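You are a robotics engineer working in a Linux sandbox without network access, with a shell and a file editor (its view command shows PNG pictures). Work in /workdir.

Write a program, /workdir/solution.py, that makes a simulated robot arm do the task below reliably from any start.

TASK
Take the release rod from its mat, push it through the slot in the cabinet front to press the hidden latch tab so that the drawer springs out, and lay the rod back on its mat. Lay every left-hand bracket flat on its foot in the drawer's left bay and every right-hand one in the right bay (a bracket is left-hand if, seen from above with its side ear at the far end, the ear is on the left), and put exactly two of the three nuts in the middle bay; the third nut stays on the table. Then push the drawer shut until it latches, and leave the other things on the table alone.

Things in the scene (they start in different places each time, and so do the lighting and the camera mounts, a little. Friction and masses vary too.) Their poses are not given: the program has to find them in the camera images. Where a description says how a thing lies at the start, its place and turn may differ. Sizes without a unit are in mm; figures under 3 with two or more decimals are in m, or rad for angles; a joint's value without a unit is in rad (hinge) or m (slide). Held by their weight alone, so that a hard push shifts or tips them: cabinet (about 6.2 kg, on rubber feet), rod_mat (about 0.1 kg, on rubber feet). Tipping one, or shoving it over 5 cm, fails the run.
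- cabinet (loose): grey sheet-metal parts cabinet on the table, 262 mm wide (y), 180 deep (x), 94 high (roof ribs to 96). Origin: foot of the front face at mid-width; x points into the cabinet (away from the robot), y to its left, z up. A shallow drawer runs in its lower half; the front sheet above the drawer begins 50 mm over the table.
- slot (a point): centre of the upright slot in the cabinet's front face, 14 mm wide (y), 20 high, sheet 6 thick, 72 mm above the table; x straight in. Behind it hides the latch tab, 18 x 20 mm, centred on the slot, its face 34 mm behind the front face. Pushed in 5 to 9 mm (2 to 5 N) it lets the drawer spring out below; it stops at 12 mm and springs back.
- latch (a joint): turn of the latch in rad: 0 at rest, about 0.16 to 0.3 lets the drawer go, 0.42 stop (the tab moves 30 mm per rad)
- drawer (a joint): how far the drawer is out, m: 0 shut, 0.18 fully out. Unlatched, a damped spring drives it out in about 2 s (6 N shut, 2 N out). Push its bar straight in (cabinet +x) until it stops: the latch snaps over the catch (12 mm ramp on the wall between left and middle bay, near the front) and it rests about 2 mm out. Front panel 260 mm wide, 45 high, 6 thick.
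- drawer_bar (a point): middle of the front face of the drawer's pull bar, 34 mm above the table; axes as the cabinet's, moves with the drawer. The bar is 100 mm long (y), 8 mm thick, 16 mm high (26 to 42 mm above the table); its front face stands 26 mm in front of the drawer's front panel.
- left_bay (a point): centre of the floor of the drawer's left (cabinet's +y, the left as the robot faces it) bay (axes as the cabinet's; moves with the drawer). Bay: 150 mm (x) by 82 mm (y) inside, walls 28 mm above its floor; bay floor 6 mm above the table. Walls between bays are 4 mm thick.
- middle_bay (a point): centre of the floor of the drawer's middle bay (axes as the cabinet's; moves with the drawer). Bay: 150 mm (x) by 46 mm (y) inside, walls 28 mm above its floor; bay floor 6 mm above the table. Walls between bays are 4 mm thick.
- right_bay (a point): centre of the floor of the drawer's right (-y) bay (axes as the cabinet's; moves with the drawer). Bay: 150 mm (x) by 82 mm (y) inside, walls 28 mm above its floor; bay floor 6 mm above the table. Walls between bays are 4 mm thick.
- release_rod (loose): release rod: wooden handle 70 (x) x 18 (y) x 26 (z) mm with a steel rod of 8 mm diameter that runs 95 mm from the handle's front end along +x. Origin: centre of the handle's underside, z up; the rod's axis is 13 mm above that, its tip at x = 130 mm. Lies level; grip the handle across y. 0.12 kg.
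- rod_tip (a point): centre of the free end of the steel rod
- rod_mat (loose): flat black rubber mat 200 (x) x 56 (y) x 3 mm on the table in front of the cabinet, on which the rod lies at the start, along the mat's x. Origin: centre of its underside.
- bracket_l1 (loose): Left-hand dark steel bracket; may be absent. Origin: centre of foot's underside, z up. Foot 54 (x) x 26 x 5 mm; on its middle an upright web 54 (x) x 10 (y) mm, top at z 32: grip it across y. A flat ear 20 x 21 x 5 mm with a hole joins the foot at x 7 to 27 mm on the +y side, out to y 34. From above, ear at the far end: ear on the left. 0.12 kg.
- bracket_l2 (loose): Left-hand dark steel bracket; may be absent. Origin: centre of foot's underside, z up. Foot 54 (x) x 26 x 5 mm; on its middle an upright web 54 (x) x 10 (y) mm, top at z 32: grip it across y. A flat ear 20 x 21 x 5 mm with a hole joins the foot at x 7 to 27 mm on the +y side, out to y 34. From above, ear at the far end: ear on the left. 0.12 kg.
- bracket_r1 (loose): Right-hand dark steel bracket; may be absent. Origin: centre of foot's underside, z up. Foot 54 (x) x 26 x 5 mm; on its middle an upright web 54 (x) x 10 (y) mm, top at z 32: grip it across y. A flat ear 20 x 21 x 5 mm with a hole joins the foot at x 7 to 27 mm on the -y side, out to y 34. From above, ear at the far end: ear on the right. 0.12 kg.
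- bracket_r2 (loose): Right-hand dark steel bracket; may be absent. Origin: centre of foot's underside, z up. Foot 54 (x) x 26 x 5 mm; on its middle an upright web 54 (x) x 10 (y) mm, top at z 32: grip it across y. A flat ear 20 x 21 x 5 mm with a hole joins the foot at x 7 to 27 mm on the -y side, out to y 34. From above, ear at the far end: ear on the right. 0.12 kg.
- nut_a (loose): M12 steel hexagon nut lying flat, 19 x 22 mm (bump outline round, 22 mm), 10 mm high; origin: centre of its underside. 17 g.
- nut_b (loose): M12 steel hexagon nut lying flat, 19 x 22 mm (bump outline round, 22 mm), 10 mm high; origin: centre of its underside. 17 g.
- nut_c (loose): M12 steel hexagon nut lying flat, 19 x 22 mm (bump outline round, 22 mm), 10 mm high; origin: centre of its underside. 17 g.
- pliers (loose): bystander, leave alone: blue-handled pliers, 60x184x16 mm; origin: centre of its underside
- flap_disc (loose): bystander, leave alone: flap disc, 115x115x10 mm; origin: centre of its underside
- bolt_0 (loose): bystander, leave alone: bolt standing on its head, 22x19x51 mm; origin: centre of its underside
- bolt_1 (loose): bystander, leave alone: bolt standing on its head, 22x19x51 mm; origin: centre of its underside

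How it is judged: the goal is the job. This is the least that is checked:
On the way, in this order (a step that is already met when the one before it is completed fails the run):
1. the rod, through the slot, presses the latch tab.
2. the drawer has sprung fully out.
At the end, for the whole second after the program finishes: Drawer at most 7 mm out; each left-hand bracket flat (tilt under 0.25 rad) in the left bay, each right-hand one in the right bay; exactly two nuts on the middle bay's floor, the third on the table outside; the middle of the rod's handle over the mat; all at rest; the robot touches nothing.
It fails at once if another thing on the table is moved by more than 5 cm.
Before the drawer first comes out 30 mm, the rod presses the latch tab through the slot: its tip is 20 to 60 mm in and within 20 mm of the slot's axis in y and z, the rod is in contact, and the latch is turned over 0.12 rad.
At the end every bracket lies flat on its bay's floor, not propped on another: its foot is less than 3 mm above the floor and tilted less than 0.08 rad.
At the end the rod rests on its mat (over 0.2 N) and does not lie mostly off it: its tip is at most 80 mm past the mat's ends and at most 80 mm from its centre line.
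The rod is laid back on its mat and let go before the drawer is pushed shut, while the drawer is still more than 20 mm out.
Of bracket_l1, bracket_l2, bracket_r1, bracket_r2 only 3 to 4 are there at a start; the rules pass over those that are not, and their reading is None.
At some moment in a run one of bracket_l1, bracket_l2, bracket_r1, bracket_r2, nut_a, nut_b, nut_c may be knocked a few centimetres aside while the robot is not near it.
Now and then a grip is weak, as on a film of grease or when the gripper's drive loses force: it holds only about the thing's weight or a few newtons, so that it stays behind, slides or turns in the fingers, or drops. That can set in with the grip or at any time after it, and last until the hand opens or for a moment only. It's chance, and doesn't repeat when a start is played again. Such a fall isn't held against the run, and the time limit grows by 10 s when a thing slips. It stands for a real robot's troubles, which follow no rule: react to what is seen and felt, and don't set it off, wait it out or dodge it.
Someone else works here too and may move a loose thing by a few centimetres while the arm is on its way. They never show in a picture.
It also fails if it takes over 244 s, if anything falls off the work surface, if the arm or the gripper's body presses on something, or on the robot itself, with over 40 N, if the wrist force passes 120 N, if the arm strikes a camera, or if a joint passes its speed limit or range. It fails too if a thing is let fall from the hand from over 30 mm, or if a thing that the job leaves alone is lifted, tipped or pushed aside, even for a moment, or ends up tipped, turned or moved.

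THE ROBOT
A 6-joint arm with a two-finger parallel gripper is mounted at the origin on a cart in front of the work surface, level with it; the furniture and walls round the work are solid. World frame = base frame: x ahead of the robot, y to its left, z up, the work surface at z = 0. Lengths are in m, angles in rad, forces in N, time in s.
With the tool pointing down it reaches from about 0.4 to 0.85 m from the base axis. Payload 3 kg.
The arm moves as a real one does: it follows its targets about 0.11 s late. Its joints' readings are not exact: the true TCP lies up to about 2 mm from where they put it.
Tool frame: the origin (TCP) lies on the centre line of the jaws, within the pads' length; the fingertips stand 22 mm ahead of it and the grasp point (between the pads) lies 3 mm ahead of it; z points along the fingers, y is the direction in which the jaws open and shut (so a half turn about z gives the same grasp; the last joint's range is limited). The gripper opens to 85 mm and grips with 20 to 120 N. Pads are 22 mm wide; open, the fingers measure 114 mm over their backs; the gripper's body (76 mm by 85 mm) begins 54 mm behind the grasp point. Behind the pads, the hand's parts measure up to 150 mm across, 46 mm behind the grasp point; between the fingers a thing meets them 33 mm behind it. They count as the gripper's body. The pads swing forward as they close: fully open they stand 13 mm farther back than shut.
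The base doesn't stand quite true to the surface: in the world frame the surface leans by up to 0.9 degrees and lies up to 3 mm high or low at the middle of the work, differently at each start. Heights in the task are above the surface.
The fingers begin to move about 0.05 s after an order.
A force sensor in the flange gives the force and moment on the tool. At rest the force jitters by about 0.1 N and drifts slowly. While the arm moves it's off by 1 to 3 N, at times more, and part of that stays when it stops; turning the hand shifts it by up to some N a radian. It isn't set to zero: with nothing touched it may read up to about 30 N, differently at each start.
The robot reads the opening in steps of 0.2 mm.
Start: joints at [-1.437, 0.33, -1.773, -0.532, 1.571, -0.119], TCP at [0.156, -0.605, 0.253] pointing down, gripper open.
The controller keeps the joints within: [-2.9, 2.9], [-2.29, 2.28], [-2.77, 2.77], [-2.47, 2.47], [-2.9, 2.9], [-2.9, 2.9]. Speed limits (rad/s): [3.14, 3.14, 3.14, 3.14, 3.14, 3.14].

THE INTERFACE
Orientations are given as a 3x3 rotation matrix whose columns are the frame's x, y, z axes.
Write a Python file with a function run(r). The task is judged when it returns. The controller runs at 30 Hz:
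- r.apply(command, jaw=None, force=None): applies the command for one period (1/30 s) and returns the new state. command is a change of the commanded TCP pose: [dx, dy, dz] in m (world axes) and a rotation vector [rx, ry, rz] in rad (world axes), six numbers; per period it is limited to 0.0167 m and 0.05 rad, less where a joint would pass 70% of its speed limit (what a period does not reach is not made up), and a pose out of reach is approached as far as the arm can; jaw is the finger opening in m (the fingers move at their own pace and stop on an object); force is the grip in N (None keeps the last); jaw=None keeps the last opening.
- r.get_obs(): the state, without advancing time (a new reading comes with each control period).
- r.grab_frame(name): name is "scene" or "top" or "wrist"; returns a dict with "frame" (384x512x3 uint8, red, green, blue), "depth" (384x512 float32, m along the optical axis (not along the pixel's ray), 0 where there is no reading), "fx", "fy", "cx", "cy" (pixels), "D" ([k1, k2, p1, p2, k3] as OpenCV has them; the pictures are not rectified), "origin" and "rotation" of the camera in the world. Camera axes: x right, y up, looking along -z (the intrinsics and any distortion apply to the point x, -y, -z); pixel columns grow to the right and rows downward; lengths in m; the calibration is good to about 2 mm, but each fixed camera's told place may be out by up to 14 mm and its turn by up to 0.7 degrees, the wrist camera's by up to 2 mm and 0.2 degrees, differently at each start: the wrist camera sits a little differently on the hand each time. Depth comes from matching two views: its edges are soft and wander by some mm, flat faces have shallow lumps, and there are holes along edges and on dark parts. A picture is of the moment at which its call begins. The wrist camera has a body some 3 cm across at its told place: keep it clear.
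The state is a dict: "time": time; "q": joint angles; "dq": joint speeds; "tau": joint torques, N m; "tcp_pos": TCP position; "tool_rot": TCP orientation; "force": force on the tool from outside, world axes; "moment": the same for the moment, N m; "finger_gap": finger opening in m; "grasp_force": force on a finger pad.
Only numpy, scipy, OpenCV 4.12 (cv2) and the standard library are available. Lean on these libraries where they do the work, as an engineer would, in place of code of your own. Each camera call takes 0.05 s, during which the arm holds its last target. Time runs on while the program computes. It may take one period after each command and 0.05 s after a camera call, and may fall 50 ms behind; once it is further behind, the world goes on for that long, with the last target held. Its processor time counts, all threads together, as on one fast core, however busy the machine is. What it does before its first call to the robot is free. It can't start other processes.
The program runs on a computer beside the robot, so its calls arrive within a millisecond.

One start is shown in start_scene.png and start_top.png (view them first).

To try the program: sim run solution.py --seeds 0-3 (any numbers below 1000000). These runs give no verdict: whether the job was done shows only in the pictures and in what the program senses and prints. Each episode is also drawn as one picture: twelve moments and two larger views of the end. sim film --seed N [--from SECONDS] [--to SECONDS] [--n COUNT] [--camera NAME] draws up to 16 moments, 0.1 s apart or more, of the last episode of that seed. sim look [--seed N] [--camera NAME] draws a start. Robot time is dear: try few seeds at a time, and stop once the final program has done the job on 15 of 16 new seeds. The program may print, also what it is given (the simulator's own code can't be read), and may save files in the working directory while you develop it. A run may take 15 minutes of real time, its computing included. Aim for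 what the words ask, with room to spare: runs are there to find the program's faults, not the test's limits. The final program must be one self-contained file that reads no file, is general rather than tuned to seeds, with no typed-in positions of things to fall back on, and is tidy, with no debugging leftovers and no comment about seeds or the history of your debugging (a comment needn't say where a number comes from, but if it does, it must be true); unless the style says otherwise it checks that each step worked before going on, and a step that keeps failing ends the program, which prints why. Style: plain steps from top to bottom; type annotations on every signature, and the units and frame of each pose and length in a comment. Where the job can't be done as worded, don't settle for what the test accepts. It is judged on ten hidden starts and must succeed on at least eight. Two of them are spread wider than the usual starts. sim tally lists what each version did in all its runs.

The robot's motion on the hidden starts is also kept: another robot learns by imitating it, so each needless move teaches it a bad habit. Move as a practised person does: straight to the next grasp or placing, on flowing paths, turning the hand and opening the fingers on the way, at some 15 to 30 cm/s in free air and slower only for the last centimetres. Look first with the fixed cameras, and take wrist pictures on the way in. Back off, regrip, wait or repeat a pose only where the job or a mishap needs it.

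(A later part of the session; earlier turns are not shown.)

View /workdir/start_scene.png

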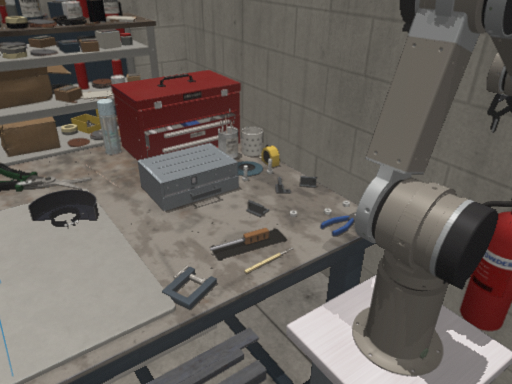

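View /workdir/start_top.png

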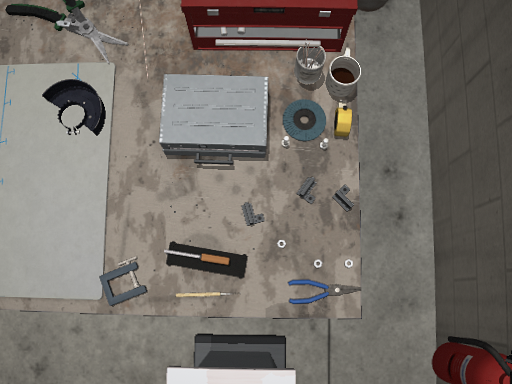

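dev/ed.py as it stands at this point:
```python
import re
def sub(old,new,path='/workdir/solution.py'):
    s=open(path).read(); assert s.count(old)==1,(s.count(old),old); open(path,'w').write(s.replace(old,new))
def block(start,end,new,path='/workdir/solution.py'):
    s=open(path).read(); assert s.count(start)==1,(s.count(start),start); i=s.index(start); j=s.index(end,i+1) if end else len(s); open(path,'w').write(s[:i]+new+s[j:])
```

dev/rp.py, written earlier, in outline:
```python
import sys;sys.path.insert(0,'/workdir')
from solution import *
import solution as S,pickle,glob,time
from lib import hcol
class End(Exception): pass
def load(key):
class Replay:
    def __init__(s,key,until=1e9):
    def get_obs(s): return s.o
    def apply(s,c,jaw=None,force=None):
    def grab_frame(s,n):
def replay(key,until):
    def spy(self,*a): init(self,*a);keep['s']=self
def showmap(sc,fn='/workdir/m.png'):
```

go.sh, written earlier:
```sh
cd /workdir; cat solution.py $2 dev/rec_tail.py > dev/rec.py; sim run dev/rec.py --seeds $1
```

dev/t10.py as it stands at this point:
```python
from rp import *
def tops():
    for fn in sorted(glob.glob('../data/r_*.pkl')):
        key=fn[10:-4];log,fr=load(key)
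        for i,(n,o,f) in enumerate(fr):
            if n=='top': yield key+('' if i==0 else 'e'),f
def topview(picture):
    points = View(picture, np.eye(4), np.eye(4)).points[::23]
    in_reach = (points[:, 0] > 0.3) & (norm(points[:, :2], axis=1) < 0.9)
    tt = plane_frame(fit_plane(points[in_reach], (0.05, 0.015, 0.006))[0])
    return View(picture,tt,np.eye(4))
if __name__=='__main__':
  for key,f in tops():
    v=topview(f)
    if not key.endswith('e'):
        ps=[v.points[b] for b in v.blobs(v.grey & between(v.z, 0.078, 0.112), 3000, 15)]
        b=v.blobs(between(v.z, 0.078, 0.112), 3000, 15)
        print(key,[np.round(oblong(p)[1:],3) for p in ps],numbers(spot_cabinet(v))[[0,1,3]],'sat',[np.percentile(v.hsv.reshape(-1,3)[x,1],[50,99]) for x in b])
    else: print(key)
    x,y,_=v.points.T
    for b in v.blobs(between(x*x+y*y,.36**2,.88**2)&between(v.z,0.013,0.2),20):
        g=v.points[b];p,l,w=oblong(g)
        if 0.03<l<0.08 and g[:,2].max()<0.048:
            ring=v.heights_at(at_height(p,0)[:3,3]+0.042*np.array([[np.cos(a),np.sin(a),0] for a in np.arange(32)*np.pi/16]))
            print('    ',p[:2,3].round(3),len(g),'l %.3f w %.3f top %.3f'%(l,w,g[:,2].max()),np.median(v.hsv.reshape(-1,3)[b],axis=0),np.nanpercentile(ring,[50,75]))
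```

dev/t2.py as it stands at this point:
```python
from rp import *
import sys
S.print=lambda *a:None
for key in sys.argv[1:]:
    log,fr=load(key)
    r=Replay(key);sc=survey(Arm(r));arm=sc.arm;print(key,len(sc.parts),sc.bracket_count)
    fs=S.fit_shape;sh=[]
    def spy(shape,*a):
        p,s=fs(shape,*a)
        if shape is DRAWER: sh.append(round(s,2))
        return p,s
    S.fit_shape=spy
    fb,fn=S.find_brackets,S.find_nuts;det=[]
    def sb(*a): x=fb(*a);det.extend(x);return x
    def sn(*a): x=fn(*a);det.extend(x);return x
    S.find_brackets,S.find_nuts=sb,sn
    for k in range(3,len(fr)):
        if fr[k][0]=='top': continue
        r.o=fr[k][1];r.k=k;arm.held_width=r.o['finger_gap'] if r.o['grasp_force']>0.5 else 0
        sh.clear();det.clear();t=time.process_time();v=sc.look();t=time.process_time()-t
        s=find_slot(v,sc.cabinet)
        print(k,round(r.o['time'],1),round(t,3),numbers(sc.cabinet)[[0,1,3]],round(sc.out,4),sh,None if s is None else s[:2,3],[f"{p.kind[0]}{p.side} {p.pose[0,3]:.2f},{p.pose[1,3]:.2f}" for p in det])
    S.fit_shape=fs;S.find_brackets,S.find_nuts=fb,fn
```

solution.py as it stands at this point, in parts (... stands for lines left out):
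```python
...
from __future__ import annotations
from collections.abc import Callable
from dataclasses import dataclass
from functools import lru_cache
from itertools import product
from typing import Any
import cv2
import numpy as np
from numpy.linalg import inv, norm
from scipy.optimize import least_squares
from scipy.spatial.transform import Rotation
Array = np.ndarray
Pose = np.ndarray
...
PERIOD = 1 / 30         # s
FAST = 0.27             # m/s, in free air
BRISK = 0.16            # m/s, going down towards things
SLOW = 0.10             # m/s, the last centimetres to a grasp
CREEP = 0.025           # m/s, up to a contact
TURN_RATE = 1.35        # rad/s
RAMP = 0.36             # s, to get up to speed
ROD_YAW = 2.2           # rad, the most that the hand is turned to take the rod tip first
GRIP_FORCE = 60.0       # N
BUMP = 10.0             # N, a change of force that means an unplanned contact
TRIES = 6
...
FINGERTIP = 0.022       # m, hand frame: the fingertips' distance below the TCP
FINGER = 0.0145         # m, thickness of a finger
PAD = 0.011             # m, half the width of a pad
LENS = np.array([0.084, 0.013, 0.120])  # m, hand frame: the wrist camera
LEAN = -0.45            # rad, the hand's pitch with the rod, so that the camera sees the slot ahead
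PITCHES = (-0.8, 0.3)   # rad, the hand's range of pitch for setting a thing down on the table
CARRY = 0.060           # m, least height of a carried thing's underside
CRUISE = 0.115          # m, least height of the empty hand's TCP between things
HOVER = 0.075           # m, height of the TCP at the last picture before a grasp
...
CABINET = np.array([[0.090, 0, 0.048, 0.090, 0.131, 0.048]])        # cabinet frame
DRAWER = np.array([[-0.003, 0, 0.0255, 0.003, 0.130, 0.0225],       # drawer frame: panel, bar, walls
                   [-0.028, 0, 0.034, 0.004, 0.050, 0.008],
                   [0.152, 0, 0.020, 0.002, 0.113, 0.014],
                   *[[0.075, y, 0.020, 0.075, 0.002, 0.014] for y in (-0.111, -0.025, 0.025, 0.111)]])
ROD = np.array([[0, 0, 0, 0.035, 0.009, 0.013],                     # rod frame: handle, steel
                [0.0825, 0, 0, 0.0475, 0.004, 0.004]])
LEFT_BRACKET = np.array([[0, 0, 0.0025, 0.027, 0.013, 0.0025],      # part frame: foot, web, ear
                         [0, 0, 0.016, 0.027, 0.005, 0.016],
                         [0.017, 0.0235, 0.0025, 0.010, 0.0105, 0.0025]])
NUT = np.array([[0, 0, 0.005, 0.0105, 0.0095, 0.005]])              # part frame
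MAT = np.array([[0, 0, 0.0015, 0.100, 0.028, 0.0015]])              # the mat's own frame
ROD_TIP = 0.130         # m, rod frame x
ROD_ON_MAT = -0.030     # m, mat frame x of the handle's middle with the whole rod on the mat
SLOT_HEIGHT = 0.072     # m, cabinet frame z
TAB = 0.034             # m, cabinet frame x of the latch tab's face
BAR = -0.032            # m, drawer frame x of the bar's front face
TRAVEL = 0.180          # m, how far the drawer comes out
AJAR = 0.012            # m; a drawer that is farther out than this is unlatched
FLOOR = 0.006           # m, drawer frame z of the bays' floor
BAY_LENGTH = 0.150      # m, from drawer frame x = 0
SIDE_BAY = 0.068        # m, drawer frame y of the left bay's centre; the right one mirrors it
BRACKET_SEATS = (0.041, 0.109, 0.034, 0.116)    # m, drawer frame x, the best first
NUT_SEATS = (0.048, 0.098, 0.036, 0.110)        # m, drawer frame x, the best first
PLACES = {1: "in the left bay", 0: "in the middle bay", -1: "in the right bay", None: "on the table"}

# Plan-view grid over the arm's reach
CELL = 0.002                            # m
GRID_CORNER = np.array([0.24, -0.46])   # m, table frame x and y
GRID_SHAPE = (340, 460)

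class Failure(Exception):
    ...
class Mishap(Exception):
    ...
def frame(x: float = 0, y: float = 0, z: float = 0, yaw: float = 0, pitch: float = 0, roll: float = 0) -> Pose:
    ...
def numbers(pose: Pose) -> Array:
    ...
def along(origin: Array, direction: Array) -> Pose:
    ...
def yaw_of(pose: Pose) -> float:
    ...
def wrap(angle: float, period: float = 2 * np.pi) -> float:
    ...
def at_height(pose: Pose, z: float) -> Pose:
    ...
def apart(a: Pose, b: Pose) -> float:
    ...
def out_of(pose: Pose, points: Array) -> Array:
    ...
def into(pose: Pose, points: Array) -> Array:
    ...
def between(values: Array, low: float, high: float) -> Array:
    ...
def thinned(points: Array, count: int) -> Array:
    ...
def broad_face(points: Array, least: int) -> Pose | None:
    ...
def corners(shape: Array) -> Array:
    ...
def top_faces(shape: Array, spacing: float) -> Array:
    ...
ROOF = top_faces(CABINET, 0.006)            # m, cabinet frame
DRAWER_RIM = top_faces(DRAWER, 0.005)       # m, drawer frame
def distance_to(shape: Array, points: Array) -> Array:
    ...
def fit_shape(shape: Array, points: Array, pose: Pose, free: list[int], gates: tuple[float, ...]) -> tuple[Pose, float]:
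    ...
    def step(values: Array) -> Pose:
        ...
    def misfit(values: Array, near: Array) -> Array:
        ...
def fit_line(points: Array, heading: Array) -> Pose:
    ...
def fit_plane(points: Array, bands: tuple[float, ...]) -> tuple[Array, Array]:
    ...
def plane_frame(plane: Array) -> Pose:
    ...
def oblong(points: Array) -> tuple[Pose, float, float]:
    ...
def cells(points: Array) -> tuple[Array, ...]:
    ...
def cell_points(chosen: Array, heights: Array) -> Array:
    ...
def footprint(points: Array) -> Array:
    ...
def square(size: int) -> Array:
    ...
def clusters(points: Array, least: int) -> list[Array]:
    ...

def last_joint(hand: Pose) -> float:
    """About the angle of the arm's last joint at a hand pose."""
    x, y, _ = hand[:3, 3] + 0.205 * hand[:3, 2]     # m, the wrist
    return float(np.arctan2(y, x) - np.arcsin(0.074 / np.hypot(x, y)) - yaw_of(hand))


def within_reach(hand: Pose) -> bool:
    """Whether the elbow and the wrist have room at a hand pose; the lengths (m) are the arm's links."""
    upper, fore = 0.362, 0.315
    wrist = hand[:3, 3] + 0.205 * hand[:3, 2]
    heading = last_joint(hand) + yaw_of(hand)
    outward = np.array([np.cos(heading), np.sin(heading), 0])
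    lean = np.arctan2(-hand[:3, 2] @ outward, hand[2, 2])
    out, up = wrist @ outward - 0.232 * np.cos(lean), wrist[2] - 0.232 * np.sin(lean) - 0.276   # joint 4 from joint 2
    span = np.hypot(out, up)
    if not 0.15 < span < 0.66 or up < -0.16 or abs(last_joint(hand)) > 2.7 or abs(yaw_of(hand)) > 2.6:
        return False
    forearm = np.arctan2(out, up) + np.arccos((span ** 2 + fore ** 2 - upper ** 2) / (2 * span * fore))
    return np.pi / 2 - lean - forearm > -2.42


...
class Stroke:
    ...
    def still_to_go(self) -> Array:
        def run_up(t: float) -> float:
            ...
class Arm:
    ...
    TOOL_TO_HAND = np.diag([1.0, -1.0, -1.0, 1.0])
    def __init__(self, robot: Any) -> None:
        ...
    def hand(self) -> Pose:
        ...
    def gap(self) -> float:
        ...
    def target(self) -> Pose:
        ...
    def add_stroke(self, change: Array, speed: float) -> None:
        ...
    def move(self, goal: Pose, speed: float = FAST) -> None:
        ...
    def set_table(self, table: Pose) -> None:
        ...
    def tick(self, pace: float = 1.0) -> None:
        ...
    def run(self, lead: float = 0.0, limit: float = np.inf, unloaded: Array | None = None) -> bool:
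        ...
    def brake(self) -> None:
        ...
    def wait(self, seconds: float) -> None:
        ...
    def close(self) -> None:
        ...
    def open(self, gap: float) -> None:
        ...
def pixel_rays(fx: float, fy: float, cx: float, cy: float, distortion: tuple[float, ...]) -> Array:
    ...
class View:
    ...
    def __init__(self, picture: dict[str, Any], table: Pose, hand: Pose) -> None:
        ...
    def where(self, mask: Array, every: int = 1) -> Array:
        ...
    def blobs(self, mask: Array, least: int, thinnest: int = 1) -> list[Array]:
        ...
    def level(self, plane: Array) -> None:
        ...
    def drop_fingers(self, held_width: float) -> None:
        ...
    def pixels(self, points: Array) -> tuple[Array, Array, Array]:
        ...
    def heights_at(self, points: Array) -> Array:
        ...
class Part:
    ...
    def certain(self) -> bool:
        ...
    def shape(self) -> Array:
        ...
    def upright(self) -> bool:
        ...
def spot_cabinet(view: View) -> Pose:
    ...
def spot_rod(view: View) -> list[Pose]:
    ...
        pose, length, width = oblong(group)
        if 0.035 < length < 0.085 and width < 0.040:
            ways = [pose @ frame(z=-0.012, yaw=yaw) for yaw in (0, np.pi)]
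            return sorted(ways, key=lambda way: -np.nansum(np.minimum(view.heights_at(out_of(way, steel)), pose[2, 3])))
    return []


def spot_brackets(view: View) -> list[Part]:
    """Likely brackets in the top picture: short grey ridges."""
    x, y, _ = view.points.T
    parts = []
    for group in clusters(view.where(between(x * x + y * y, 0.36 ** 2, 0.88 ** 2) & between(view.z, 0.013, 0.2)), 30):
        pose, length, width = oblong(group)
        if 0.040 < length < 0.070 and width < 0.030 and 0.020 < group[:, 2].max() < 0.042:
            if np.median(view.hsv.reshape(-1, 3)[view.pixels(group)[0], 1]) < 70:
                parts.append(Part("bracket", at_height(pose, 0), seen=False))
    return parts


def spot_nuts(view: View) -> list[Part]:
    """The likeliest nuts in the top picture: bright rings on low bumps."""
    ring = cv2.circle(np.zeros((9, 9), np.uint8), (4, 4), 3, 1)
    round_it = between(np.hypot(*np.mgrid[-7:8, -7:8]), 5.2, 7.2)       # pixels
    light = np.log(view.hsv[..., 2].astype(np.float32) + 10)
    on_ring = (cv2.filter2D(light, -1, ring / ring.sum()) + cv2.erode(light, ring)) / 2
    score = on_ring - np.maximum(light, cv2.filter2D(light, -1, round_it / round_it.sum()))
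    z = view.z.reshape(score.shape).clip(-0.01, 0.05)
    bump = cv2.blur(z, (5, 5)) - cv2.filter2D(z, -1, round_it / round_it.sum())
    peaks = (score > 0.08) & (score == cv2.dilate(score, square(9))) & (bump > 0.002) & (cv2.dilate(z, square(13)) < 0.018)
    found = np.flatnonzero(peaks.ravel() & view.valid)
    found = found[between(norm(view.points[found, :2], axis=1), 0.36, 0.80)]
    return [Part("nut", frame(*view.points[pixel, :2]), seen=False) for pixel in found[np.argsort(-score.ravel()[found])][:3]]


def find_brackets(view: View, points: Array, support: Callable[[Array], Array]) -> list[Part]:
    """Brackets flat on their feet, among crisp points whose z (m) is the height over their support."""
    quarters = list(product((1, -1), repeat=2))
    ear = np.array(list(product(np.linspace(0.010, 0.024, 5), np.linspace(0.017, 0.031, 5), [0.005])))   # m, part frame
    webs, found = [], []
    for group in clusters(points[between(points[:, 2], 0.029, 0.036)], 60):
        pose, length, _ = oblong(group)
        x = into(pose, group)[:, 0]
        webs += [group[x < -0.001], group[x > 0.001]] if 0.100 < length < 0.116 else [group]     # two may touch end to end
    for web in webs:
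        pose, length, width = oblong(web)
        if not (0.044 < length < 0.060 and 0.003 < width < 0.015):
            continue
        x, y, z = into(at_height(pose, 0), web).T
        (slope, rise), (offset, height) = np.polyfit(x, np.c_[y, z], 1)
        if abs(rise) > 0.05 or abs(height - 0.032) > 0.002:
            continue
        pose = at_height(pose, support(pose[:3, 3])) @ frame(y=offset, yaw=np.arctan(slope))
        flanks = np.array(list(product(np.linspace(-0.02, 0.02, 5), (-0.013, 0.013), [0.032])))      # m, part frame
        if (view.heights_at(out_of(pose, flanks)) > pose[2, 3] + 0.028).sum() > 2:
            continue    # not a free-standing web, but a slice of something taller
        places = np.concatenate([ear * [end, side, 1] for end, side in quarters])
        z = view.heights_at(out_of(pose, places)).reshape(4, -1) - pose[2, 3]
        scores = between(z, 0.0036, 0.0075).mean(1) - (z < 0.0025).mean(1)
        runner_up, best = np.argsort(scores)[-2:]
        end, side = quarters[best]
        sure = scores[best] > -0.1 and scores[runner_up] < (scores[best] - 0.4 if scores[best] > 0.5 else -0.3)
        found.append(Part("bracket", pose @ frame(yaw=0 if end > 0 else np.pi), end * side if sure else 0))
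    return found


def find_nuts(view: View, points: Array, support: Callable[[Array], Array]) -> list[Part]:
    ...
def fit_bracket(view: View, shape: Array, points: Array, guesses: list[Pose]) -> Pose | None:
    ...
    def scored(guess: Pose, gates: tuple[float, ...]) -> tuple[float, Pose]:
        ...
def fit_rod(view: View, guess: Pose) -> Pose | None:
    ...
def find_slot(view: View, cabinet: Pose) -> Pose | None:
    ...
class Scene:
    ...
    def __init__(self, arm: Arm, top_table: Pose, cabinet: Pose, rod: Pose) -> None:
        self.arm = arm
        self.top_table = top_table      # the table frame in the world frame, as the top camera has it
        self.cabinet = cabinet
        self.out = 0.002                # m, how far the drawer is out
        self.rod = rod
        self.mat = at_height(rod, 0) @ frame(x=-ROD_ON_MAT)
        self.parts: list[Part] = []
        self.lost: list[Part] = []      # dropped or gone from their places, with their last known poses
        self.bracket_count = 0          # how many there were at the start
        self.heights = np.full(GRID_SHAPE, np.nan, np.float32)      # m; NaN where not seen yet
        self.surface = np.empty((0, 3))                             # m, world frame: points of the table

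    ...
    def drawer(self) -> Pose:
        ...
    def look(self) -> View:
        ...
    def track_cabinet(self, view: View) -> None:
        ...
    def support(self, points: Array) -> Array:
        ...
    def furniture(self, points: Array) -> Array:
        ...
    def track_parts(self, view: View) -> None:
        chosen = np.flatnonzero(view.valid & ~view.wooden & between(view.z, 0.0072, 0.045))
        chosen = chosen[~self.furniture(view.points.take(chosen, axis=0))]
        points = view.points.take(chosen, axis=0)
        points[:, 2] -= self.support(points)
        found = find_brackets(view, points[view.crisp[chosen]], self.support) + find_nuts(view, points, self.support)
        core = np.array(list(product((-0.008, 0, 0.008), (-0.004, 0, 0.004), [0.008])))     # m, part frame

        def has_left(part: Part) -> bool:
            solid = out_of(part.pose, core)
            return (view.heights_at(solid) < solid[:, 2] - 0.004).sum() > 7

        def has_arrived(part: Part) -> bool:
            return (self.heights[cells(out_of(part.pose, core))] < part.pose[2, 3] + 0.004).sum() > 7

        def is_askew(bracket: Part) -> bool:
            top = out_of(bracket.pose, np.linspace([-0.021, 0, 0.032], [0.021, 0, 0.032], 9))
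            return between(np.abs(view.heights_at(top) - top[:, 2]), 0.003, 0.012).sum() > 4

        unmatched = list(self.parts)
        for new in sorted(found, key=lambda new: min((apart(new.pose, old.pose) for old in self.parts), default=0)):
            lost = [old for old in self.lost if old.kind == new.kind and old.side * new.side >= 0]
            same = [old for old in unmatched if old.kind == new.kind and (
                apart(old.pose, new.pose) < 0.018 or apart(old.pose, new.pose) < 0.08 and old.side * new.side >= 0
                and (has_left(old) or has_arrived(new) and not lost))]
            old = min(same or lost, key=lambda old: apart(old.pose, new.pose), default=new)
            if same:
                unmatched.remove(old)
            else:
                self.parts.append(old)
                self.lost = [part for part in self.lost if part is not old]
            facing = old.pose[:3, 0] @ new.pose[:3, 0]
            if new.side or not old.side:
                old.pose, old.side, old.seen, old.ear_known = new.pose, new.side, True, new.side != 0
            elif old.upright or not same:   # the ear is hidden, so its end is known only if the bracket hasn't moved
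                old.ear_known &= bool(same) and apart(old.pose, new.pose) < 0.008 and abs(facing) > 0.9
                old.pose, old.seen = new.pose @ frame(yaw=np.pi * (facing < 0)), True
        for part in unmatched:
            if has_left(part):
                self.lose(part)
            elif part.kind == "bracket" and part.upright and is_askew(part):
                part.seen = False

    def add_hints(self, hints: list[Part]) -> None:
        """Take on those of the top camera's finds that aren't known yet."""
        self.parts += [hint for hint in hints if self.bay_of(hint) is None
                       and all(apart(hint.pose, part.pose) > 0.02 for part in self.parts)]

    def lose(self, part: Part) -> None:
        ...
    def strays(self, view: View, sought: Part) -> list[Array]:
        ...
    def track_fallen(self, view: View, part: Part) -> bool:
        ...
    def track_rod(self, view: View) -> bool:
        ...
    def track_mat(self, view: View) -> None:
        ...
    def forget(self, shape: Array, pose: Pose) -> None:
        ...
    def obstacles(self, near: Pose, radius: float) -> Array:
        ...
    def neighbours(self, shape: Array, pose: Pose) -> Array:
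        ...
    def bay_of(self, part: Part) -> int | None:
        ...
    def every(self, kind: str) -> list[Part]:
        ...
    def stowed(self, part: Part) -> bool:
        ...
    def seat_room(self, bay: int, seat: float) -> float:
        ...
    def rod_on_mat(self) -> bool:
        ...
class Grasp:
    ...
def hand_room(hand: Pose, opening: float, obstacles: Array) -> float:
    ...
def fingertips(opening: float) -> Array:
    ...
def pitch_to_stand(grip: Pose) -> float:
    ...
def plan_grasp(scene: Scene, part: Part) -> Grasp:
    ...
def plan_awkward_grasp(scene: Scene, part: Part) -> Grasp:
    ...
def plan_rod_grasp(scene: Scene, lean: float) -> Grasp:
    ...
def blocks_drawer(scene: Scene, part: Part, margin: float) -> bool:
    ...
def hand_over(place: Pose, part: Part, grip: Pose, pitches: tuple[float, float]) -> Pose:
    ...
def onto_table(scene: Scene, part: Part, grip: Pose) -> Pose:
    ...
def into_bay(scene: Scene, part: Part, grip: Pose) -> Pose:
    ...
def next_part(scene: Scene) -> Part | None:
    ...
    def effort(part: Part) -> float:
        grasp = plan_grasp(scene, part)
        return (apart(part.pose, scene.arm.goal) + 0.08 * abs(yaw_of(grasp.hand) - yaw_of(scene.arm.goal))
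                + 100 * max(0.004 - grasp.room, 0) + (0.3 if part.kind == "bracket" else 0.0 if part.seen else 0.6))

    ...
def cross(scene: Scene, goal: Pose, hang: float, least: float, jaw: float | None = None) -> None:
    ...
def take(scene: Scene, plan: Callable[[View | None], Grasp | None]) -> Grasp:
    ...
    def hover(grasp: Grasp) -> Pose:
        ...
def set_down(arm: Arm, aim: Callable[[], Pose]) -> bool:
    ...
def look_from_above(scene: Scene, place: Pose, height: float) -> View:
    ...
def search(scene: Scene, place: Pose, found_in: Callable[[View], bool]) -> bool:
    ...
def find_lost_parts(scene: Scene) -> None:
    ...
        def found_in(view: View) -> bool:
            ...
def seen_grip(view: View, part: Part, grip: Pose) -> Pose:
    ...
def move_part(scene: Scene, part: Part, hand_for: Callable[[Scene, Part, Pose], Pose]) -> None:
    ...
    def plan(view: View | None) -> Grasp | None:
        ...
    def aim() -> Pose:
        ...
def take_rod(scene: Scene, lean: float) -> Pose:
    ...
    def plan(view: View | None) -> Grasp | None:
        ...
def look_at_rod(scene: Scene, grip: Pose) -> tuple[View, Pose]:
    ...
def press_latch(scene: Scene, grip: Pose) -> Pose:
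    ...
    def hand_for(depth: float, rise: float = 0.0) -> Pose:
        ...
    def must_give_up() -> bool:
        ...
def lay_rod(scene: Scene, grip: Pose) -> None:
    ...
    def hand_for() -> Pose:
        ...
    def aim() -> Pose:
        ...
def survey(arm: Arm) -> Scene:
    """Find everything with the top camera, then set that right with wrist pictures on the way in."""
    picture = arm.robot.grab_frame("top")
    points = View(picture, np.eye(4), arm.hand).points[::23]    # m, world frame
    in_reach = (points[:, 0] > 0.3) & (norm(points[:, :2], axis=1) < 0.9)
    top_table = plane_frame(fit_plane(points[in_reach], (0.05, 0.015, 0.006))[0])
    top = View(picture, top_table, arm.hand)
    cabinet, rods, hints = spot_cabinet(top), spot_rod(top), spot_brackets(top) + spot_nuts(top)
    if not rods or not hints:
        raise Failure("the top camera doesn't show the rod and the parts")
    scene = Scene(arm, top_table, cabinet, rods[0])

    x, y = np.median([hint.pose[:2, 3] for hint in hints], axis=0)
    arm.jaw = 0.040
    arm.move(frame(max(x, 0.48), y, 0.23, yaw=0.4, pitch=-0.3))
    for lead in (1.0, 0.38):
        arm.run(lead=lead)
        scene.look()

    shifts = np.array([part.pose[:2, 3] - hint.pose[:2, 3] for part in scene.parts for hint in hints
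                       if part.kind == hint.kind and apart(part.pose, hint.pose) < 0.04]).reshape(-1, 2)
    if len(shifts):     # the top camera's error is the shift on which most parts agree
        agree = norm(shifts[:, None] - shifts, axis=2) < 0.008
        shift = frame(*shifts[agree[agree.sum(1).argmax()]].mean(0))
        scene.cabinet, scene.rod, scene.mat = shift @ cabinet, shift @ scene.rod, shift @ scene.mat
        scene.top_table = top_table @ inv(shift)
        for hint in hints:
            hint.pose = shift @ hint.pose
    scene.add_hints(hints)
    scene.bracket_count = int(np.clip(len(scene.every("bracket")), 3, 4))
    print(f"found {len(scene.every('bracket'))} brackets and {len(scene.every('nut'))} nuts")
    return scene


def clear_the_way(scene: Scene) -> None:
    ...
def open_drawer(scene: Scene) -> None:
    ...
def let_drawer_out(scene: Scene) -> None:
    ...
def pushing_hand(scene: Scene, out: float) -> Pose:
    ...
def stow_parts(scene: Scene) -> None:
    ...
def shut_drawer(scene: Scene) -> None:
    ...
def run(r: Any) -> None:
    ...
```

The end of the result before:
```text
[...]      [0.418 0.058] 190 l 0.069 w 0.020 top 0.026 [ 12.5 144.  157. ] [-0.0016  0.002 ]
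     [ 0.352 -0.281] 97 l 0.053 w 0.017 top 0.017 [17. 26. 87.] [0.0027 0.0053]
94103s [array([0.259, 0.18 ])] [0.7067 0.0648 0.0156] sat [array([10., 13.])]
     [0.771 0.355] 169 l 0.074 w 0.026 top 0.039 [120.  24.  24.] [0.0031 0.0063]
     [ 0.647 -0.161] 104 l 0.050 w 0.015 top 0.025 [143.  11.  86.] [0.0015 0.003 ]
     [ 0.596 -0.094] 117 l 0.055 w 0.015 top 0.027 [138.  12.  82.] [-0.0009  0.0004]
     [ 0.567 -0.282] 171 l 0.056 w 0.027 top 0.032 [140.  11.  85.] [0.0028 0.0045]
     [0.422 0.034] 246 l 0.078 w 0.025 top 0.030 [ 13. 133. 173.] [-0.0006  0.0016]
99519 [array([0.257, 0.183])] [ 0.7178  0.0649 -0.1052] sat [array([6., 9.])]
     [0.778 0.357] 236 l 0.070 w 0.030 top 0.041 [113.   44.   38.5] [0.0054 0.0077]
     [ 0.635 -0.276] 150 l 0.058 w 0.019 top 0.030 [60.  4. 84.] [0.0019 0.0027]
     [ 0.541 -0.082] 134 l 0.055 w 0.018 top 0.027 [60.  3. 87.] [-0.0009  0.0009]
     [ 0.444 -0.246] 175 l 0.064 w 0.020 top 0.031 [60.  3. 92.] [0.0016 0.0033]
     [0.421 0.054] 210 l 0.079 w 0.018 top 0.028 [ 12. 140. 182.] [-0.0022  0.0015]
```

```bash
cd /workdir/dev && cat > e12.py <<'E'
from ed import *
block('def spot_brackets','def spot_nuts','''def spot_brackets(view: View) -> list[Part]:
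    """Likely brackets in the top picture: short ridges that are dark grey, not black."""
    brightness = view.hsv[..., 2].ravel()
    table = np.median(brightness[np.abs(view.z) < 0.01])
    parts = []
    for blob in view.blobs(between(view.z, 0.013, 0.2), 50):
        pose, length, width = oblong(view.points[blob])
        if 0.040 < length < 0.072 and width < 0.034 and 0.021 < view.z[blob].max() < 0.040 and in_work_area(pose):
            if view.grey[blob].mean() > 0.7 and np.median(brightness[blob]) > 0.33 * table:
                parts.append(Part("bracket", at_height(pose, 0), seen=False))
    return parts


''')
sub('''    found = found[between(norm(view.points[found, :2], axis=1), 0.36, 0.80)]
    return [Part("nut", frame(*view.points[pixel, :2]), seen=False) for pixel in found[np.argsort(-score.ravel()[found])][:3]]
''','''    places = [frame(*view.points[pixel, :2]) for pixel in found[np.argsort(-score.ravel()[found])]]
    return [Part("nut", place, seen=False) for place in places if in_work_area(place)][:3]
''')
sub('''def within_reach(hand''','''def in_work_area(pose: Pose) -> bool:
    """Whether a thing lies in front of the arm and within its reach from above."""
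    return pose[0, 3] > GRID_CORNER[0] and 0.34 < norm(pose[:2, 3]) < 0.85      # m


def within_reach(hand''')
sub('''        runner_up, best = np.argsort(scores)[-2:]
''','''        if scores.min() > -0.2:
            continue    # no bare ground beside it
        runner_up, best = np.argsort(scores)[-2:]
''')
sub('''        core = np.array(list(product((-0.008''','''        found = [part for part in found if in_work_area(part.pose)]
        core = np.array(list(product((-0.008''')
E
cat > t11.py <<'E'
from rp import *
from t10 import *
import sys
S.print=lambda *a:None
keys=[fn[10:-4] for fn in sorted(glob.glob('../data/r_*.pkl'))] if len(sys.argv)<3 else sys.argv[2:]
res={}
for key in keys:
    log,fr=load(key)
    v=topview(fr[0][2]);b=v.hsv[...,2].ravel()
    print(key,'table V',np.median(b[np.abs(v.z)<0.01]),len(spot_brackets(v)),[p.pose[:2,3].round(2).tolist() for p in spot_nuts(v)])
    if len(fr)<4: continue
    r=Replay(key);sc=survey(Arm(r));arm=sc.arm;c0=numbers(spot_cabinet(v))[[0,1,3]];said=False
    fb=S.find_brackets;det=[]
    def sb(*a): x=fb(*a);det.extend(x);return x
    S.find_brackets=sb
    for k in range(1,len(fr)):
        if fr[k][0]=='top': print('   end top',[p.pose[:2,3].round(2).tolist() for p in spot_brackets(topview(fr[k][2]))]);continue
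        r.o=fr[k][1];r.k=k;arm.held_width=r.o['finger_gap'] if r.o['grasp_force']>0.5 else 0
        det.clear();sc.look()
        if sc.out>0.1 and not said: print('   top',c0,'wrist',numbers(sc.cabinet)[[0,1,3]]);said=True
        res[key,k]=[f"{p.side} {p.pose[0,3]:.2f},{p.pose[1,3]:.2f}" for p in det]
    S.find_brackets=fb
pickle.dump(res,open(sys.argv[1],'wb'))
E
python3 t11.py a.pk >/dev/null; python3 e12.py; python3 t11.py b.pk; python3 - <<'E'
import pickle
a,b=(pickle.load(open(f,'rb')) for f in('a.pk','b.pk'))
print(sum(map(len,a.values())),sum(map(len,b.values())))
for k in a:
    if a[k]!=b[k]: print(k,a[k],b[k])
print([(k,v) for k,v in b.items() if any(x.startswith('0') for x in v)])
E
```

```text
06258s table V 151.0 4 [[0.42, -0.13], [0.42, -0.24], [0.43, 0.12]]
   top [ 0.7151  0.0968 -0.0416] wrist [ 0.7195  0.105  -0.0543]
52593 table V 153.0 4 [[0.41, -0.19], [0.45, -0.13], [0.46, -0.28]]
   top [ 0.7125  0.0851 -0.0697] wrist [ 0.7242  0.085  -0.0909]
61768 table V 159.0 3 [[0.75, 0.4], [0.51, -0.24], [0.39, -0.16]]
   top [0.7021 0.1129 0.0713] wrist [0.7093 0.1321 0.0481]
63844 table V 143.0 3 [[0.44, -0.11], [0.44, -0.21], [0.44, -0.3]]
   top [0.6917 0.0532 0.0194] wrist [0.68   0.0875 0.0119]
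64015 table V 147.0 3 [[0.43, -0.1], [0.45, -0.18]]
   top [0.6951 0.13   0.1196] wrist [0.7066 0.1175 0.084 ]
69245 table V 154.0 4 [[0.48, -0.13], [0.34, -0.21], [0.4, -0.27]]
90707 table V 152.0 4 [[0.43, -0.08], [0.47, -0.22], [0.41, -0.27]]
   top [ 0.7098  0.0757 -0.0813] wrist [ 0.7144  0.0609 -0.0892]
92210s table V 132.0 3 [[0.42, -0.22], [0.5, -0.21], [0.52, -0.12]]
   top [ 0.7143  0.1192 -0.0758] wrist [ 0.7113  0.1128 -0.0614]
94103s table V 134.0 3 [[0.54, -0.23], [0.44, -0.2], [0.52, -0.02]]
   top [0.7067 0.0648 0.0156] wrist [ 0.7082  0.0727 -0.0317]
99519 table V 146.0 3 [[0.43, -0.15], [0.43, -0.07], [0.55, -0.2]]
   top [ 0.7178  0.0649 -0.1052] wrist [ 0.7111  0.0673 -0.1081]
270 264
('61768', 53) ['0 0.81,0.46'] []
('61768', 55) ['0 0.81,0.45'] []
('61768', 56) ['0 0.80,0.40'] []
('61768', 61) ['0 0.80,0.40'] []
('61768', 63) ['0 0.82,0.44'] []
('61768', 69) ['0 0.57,0.18', '-1 0.58,0.06', '0 0.63,0.20'] ['-1 0.58,0.06', '0 0.63,0.20']
[(('06258s', 30), ['0 0.51,-0.09']), (('06258s', 43), ['-1 0.57,0.05', '0 0.63,0.05']), (('06258s', 45), ['0 0.58,0.05', '0 0.63,0.05']), (('52593', 30), ['0 0.58,0.02']), (('61768', 43), ['0 0.57,0.19', '1 0.63,0.20']), (('61768', 69), ['-1 0.58,0.06', '0 0.63,0.20']), (('61768', 70), ['0 0.58,0.06']), (('61768', 71), ['0 0.58,0.06']), (('64015', 16), ['0 0.53,-0.09'])]
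```

```bash
cd /workdir/dev && python3 t2.py 61768 | cut -c1-150
```

```text
61768 7 3
3 3.6 0.021 [0.7016 0.1217 0.0713] 0.002 [] None []
4 4.1 0.012 [0.7016 0.1217 0.0713] 0.002 [] None []
5 6.5 0.011 [0.7016 0.1217 0.0713] 0.002 [] None []
6 7.0 0.011 [0.7016 0.1217 0.0713] 0.002 [] None []
7 7.4 0.011 [0.7016 0.1217 0.0713] 0.002 [] None []
8 9.9 0.027 [0.7002 0.1191 0.0495] 0.0017 [0.96] [0.699  0.1425] []
9 10.6 0.028 [0.7091 0.1326 0.0492] 0.0015 [0.96] [0.708 0.156] []
10 13.2 0.03 [0.7092 0.1319 0.0468] 0.1263 [0.99] [0.708  0.1564] []
11 14.5 0.027 [0.7093 0.1301 0.0502] 0.1803 [0.92] None []
12 16.9 0.018 [0.7093 0.1301 0.0502] 0.1803 [] None ['b1 0.61,-0.08', 'n0 0.39,-0.15', 'n0 0.50,-0.13', 'n0 0.52,-0.15']
13 17.3 0.016 [0.7093 0.1301 0.0502] 0.1803 [] None ['b1 0.61,-0.08', 'n0 0.39,-0.15', 'n0 0.50,-0.13', 'n0 0.52,-0.15']
14 19.7 0.034 [0.7093 0.1312 0.0475] 0.1803 [0.92] None []
15 22.3 0.021 [0.7093 0.1312 0.0475] 0.1803 [] None ['b1 0.61,-0.08', 'n0 0.52,-0.15']
16 22.7 0.02 [0.7093 0.1312 0.0475] 0.1803 [] None ['b1 0.59,-0.20', 'n0 0.40,-0.15', 'n0 0.52,-0.15']
17 25.2 0.041 [0.7087 0.132  0.0503] 0.1792 [0.92] None ['n0 0.58,0.12']
18 27.6 0.041 [0.7103 0.1311 0.0477] 0.1792 [0.95] None ['b1 0.61,-0.08', 'n0 0.58,0.12']
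19 28.0 0.017 [0.7103 0.1311 0.0477] 0.1792 [] None ['b1 0.61,-0.08']
20 31.1 0.044 [0.7093 0.1315 0.0503] 0.1792 [0.9] None ['b1 0.60,0.07', 'n0 0.58,0.12', 'n0 0.63,0.13']
21 31.4 0.044 [0.7096 0.1315 0.0502] 0.1792 [0.89] None ['b1 0.60,0.07', 'n0 0.58,0.12', 'n0 0.63,0.13']
22 31.8 0.041 [0.7099 0.1316 0.0509] 0.1792 [0.88] None ['b1 0.60,0.07', 'n0 0.58,0.12', 'n0 0.63,0.13']
23 33.6 0.038 [0.7094 0.1316 0.049 ] 0.1792 [0.98] None ['n0 0.63,0.13']
24 36.1 0.04 [0.7094 0.1316 0.049 ] 0.1792 [] None []
25 36.2 0.035 [0.7094 0.1316 0.049 ] 0.1792 [] None []
26 36.3 0.03 [0.7094 0.1316 0.049 ] 0.1792 [] None []
27 37.1 0.242 [0.7094 0.1316 0.049 ] 0.1792 [] None []
28 37.5 0.095 [0.7094 0.1316 0.049 ] 0.1792 [] None []
29 37.6 0.126 [0.7094 0.1316 0.049 ] 0.1792 [] None []
30 41.0 0.016 [0.7094 0.1316 0.049 ] 0.1792 [] None ['b-1 0.59,-0.28', 'b1 0.59,-0.21']
31 41.5 0.016 [0.7094 0.1316 0.049 ] 0.1792 [] None ['b-1 0.59,-0.28', 'b1 0.59,-0.21']
32 43.8 0.016 [0.7094 0.1316 0.049 ] 0.1792 [] None ['b-1 0.59,-0.28', 'b1 0.59,-0.20']
33 43.9 0.017 [0.7094 0.1316 0.049 ] 0.1792 [] None ['b-1 0.59,-0.28', 'b1 0.59,-0.20']
34 44.3 0.016 [0.7094 0.1316 0.049 ] 0.1792 [] None ['b-1 0.59,-0.28', 'b1 0.59,-0.20']
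35 47.8 0.042 [0.7097 0.1319 0.0526] 0.1792 [0.79] None ['n0 0.58,0.12', 'n0 0.63,0.13']
36 49.7 0.052 [0.7088 0.1361 0.0523] 0.1791 [0.84] None ['n0 0.58,0.13', 'n0 0.63,0.13']
37 50.0 0.047 [0.7088 0.1363 0.0535] 0.1793 [0.84] None ['n0 0.58,0.13', 'n0 0.63,0.13']
38 52.3 0.042 [0.709  0.1267 0.0205] 0.1777 [0.96] None ['n0 0.63,0.13']
39 54.9 0.024 [0.709  0.1267 0.0205] 0.1777 [] None ['b1 0.62,-0.05']
40 56.3 0.027 [0.7137 0.1268 0.0205] 0.1777 [] None ['b1 0.62,-0.05']
41 56.6 0.023 [0.7135 0.1268 0.0205] 0.1777 [] None ['b1 0.62,-0.05']
42 58.9 0.038 [0.7133 0.133  0.0509] 0.1777 [0.71] None []
43 60.1 0.048 [0.7132 0.1336 0.0646] 0.1777 [0.57] None ['b0 0.57,0.19', 'b1 0.63,0.20', 'n0 0.63,0.13']
44 62.1 0.018 [0.7132 0.1336 0.0646] 0.1777 [] None ['b-1 0.59,-0.28']
45 62.5 0.018 [0.7132 0.1336 0.0646] 0.1777 [] None ['b-1 0.59,-0.28']
46 65.1 0.045 [0.7087 0.1311 0.0493] 0.1777 [0.95] None ['n0 0.58,0.12', 'n0 0.63,0.13']
47 68.3 0.076 [0.7087 0.1311 0.0493] 0.1777 [] None []
48 68.7 0.04 [0.7087 0.1311 0.0493] 0.1777 [] None []
49 68.9 0.029 [0.7087 0.1311 0.0493] 0.1777 [] None []
50 70.1 0.054 [0.7087 0.1311 0.0493] 0.1777 [] None []
51 70.5 0.041 [0.7087 0.1311 0.0493] 0.1777 [] None []
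52 70.6 0.054 [0.7087 0.1311 0.0493] 0.1777 [] None []
53 71.3 0.032 [0.7087 0.1311 0.0493] 0.1777 [] None []
54 71.5 0.027 [0.7087 0.1311 0.0493] 0.1777 [] None []
55 71.6 0.041 [0.7087 0.1311 0.0493] 0.1777 [] None []
56 72.5 0.294 [0.7087 0.1311 0.0493] 0.1777 [] None []
57 72.9 0.087 [0.7087 0.1311 0.0493] 0.1777 [] None []
58 73.0 0.078 [0.7087 0.1311 0.0493] 0.1777 [] None []
59 73.8 0.052 [0.7087 0.1311 0.0493] 0.1777 [] None []
60 73.9 0.073 [0.7087 0.1311 0.0493] 0.1777 [] None []
61 74.1 0.047 [0.7087 0.1311 0.0493] 0.1777 [] None []
62 75.5 0.053 [0.7087 0.1311 0.0493] 0.1777 [] None []
63 75.5 0.083 [0.7087 0.1311 0.0493] 0.1777 [] None []
64 75.7 0.066 [0.7087 0.1311 0.0493] 0.1777 [] None []
65 76.5 0.06 [0.7087 0.1311 0.0493] 0.1777 [] None []
66 77.3 0.069 [0.7087 0.1311 0.0493] 0.1777 [] None []
67 78.5 0.094 [0.7087 0.1311 0.0493] 0.1777 [] None []
68 79.6 0.064 [0.7087 0.1311 0.0493] 0.1777 [] None ['b1 0.63,0.21', 'n0 0.63,0.13']
69 83.0 0.05 [0.7098 0.1311 0.0537] 0.1799 [0.83] None ['b-1 0.58,0.06', 'b0 0.63,0.20']
70 83.4 0.04 [0.7096 0.1312 0.0542] 0.1798 [0.85] None ['b0 0.58,0.06']
71 83.4 0.038 [0.7096 0.1313 0.0541] 0.1796 [0.87] None ['b0 0.58,0.06']
```

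```bash
cd /workdir/dev && cat > e13.py <<'E'
from ed import *
sub('''        """Take on those of the top camera's finds that aren't known yet."""
        self.parts += [hint for hint in hints if self.bay_of(hint) is None
                       and all(apart(hint.pose, part.pose) > 0.02 for part in self.parts)]
''','''        """Take on those of the top camera's finds on the table that aren't known yet and may be real."""
        for hint in hints:
            on_mat = distance_to(MAT, into(self.mat, hint.pose[None, :3, 3]))[0] < 0.005
            known = any(apart(hint.pose, part.pose) < 0.02 for part in self.parts)
            if not (on_mat or known) and self.bay_of(hint) is None and len(self.every(hint.kind)) < MOST[hint.kind]:
                self.parts.append(hint)
''')
sub('''PLACES = {''','''MOST = {"bracket": 4, "nut": 3}
PLACES = {''')
sub('''    scene.add_hints(hints)
    scene.bracket_count = int(np.clip(len(scene.every("bracket")), 3, 4))
''','''    scene.bracket_count = int(np.clip(len(scene.every("bracket")), 3, 4))
    scene.add_hints(hints)
''')
sub("# how many there were at the start","# how many there are at least")
sub('''        return (apart(part.pose, scene.arm.goal) + 0.08 * abs(yaw_of(grasp.hand) - yaw_of(scene.arm.goal))
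                + 100 * max(0.004 - grasp.room, 0) + (0.3 if part.kind == "bracket" else 0.0 if part.seen else 0.6))
''','''        way = apart(part.pose, scene.arm.goal) + 0.08 * abs(yaw_of(grasp.hand) - yaw_of(scene.arm.goal))
        trouble = 100 * max(0.004 - grasp.room, 0) + (not within_reach(grasp.hand)) + 0.6 * (not part.seen and not part.tries)
        return way + trouble + 0.3 * (part.kind == "bracket")
''')
E
python3 e13.py; python3 - <<'E'
from rp import *
for r in (0.30,0.32,0.34,0.36,0.38,0.40,0.84,0.86,0.88): print(r,[within_reach(frame(r,0,z)) for z in (0.025,0.075,0.115,0.18)])
E
python3 t11.py b.pk 61768 06258s; bash go.sh 9,10,11,12
```

```text
0.3 [False, False, False, False]
0.32 [False, False, False, False]
0.34 [False, False, False, False]
0.36 [False, False, False, np.True_]
0.38 [False, False, False, np.True_]
0.4 [np.True_, np.True_, np.True_, np.True_]
0.84 [np.True_, np.True_, np.True_, np.True_]
0.86 [np.True_, np.True_, np.True_, np.True_]
0.88 [np.True_, np.True_, np.True_, np.True_]
61768 table V 159.0 3 [[0.75, 0.4], [0.51, -0.24], [0.39, -0.16]]
   top [0.7021 0.1129 0.0713] wrist [0.7093 0.1321 0.0481]
06258s table V 151.0 4 [[0.42, -0.13], [0.42, -0.24], [0.43, 0.12]]
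   top [ 0.7151  0.0968 -0.0416] wrist [ 0.7195  0.105  -0.0543]
seed 9: ran (66.21 s, 0.53 s of it while the program computed)
  peaks (forces smoothed over 0.04 s; joint_speed as a share of its limit): {'wrist_N': 25.71, 'joint_speed': 0.54}; upsets: ['cabinet was moved 22 mm at 7.4 s', 'nut_c knocked at 39.5 s']
  printed:
    [2.3] found 4 brackets and 3 nuts
    [2.3] survey [('b', -1, True, 0.515, -0.254), ('b', 1, True, 0.541, -0.191), ('n', 0, True, 0.384, -0.275), ('n', 0, True, 0.469, -0.137), ('b', -1, True, 0.563, -0.102), ('n', 0, True, 0.528, -0.03), ('b', 1, True, 0.643, -0.072)] [0.721  0.0736 0.0934] [0.4264 0.0377 1.6284]
    [5.9] moved a bracket out of the drawer's way
    [9.0]   took [ 0.6406 -0.0848  0.039   1.4122  0.      0.    ] 0.02 0.01 room 0.0006 force 61.4
    [10.9] moved a bracket out of the drawer's way
    [15.4] moved a nut out of the drawer's way
    [18.5] handling the rod: it slipped out of the fingers
    [28.4] the drawer is open and the rod is back on its mat
    [33.1] set a nut down in the middle bay
    [38.2] set a nut down in the middle bay
    [43.4] set a bracket down in the left bay
    [45.3]   fallen True [ 0.5803 -0.1263  0.      0.2456  0.0004 -0.0006]
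    [48.5] set a bracket down in the right bay
    [53.7] set a bracket down in the left bay
    [59.4] set a bracket down in the right bay
    [60.8] 4 brackets and 2 nuts are seen flat in their bays
    [60.8] check [('n', 0, -0.155, -0.317, 0.0, -0.334), ('n', 0, 0.049, -0.003, 0.006, -0.573), ('b', 1, 0.047, 0.072, 0.006, 3.116), ('n', 0, 0.069, 0.004, 0.006, 0.265), ('b', -1, 0.042, -0.062, 0.006, 0.003), ('b', 1, 0.118, 0.06, 0.006, -0.01), ('b', -1, 0.109, -0.062, 0.006, -0.007)]
    [64.5] the drawer has latched, 0 mm out
    [64.5] done
    record 69245
seed 10: ran (51.9 s, 0.7 s of it while the program computed)
  peaks (forces smoothed over 0.04 s; joint_speed as a share of its limit): {'wrist_N': 27.37, 'joint_speed': 0.54}; upsets: ['bracket_r1 knocked at 14.6 s']
  printed:
    [2.5] found 3 brackets and 3 nuts
    [2.5] survey [('b', 1, True, 0.525, -0.24), ('n', 0, True, 0.404, -0.119), ('n', 0, True, 0.409, -0.208), ('n', 0, True, 0.442, -0.278), ('b', 1, True, 0.5, -0.058), ('b', 0, False, 0.654, -0.16)] [ 0.7232  0.0666 -0.0696] [ 0.4136 -0.0051  1.6722]
    [6.6] moved a bracket out of the drawer's way
    [16.3] the drawer is open and the rod is back on its mat
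    [21.3] set a nut down in the middle bay
    [27.3] set a nut down in the middle bay
    [28.7]   fallen True [ 0.5161 -0.1084 -0.0003 -1.5147  0.004   0.0114]
    [32.8] set a bracket down in the left bay
    [39.5] set a bracket down in the right bay
    [41.0]   fallen True [ 0.5228 -0.2402 -0.0001  0.6534  0.0022  0.0035]
    [45.2] set a bracket down in the left bay
    [46.6] 3 brackets and 2 nuts are seen flat in their bays
    [46.6] check [('n', 0, -0.073, -0.363, 0.0, 0.364), ('n', 0, 0.047, -0.001, 0.006, 0.524), ('n', 0, 0.097, -0.002, 0.006, 0.489), ('b', 1, 0.041, 0.074, 0.006, -3.135), ('b', -1, 0.042, -0.072, 0.006, -3.131), ('b', 1, 0.11, 0.063, 0.006, 0.015)]
    [50.3] the drawer has latched, 1 mm out
    [50.3] done
    record 76879
seed 11: ran (56.17 s, 0.98 s of it while the program computed)
  peaks (forces smoothed over 0.04 s; joint_speed as a share of its limit): {'wrist_N': 28.22, 'joint_speed': 0.54}; upsets: ['nut_b knocked at 20.9 s']
  printed:
    [2.8] found 3 brackets and 3 nuts
    [2.8] survey [('b', 1, True, 0.477, -0.28), ('n', 0, True, 0.347, -0.253), ('n', 0, True, 0.464, -0.209), ('n', 0, True, 0.501, -0.152), ('b', -1, True, 0.583, -0.281), ('b', -1, True, 0.508, -0.06)] [ 0.6902  0.084  -0.0997] [0.4031 0.062  1.4664]
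    [4.1]   fallen True [ 0.5064 -0.0563 -0.0002  1.8794  0.0007 -0.0078]
    [6.0] moving a bracket aside: it slipped out of the fingers
    [9.4] moved a bracket out of the drawer's way
    [20.4] the drawer is open and the rod is back on its mat
    [21.8] stowing a nut: it isn't where it was
    [26.6] set a nut down in the middle bay
    [31.7] set a nut down in the middle bay
    [33.0]   fallen True [ 0.5285 -0.0983 -0.0003  1.8936 -0.0108 -0.0036]
    [37.2] set a bracket down in the right bay
    [39.0]   fallen True [ 0.4765 -0.2801 -0.      0.149   0.0044 -0.0001]
    [43.4] set a bracket down in the left bay
    [49.5] set a bracket down in the right bay
    [50.8] 3 brackets and 2 nuts are seen flat in their bays
    [50.8] check [('n', 0, -0.13, -0.366, 0.0, -0.188), ('n', 0, 0.049, -0.002, 0.006, 0.459), ('n', 0, 0.098, -0.001, 0.006, 0.536), ('b', -1, 0.042, -0.062, 0.006, 0.003), ('b', 1, 0.041, 0.06, 0.006, 0.005), ('b', -1, 0.109, -0.073, 0.006, -3.138)]
    [54.6] the drawer has latched, 2 mm out
    [54.6] done
    record 88522
seed 12: ran (52.98 s, 0.86 s of it while the program computed)
  peaks (forces smoothed over 0.04 s; joint_speed as a share of its limit): {'wrist_N': 28.72, 'joint_speed': 0.57}; upsets: ['bracket_r1 knocked at 13.6 s']
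  printed:
    [2.6] found 4 brackets and 3 nuts
    [2.6] survey [('b', -1, True, 0.518, -0.252), ('n', 0, True, 0.412, -0.193), ('n', 0, True, 0.444, -0.259), ('b', -1, True, 0.619, -0.245), ('n', 0, True, 0.467, -0.089), ('b', 1, True, 0.545, -0.074), ('b', 0, False, 0.65, -0.147)] [ 0.7001  0.1131 -0.0531] [0.4074 0.0159 1.4347]
    [12.3] the drawer is open and the rod is back on its mat
    [17.0] set a nut down in the middle bay
    [23.1] set a nut down in the middle bay
    [28.2] set a bracket down in the left bay
    [34.4] set a bracket down in the left bay
    [40.5] set a bracket down in the right bay
    [43.7]   took [ 0.6706 -0.2299  0.039  -0.5839  0.      0.    ] 0.02 0.01 room 0.0023 force 61.4
    [46.2] set a bracket down in the right bay
    [47.5] 4 brackets and 2 nuts are seen flat in their bays
    [47.5] check [('n', 0, -0.048, -0.393, 0.0, 0.216), ('n', 0, 0.049, -0.0, 0.006, 0.503), ('n', 0, 0.099, -0.002, 0.006, -0.409), ('b', 1, 0.042, 0.061, 0.006, -0.008), ('b', 1, 0.11, 0.061, 0.006, 0.003), ('b', -1, 0.041, -0.073, 0.006, 3.136), ('b', -1, 0.109, -0.073, 0.006, 3.133)]
    [51.3] the drawer has latched, 2 mm out
    [51.3] done
    record 69027
seed 9 drawn, picture: /workdir/pics/film_21_9.png
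seed 10 drawn, picture: /workdir/pics/film_21_10.png
seed 11 drawn, picture: /workdir/pics/film_21_11.png
seed 12 drawn, picture: /workdir/pics/film_21_12.png
4 run
```

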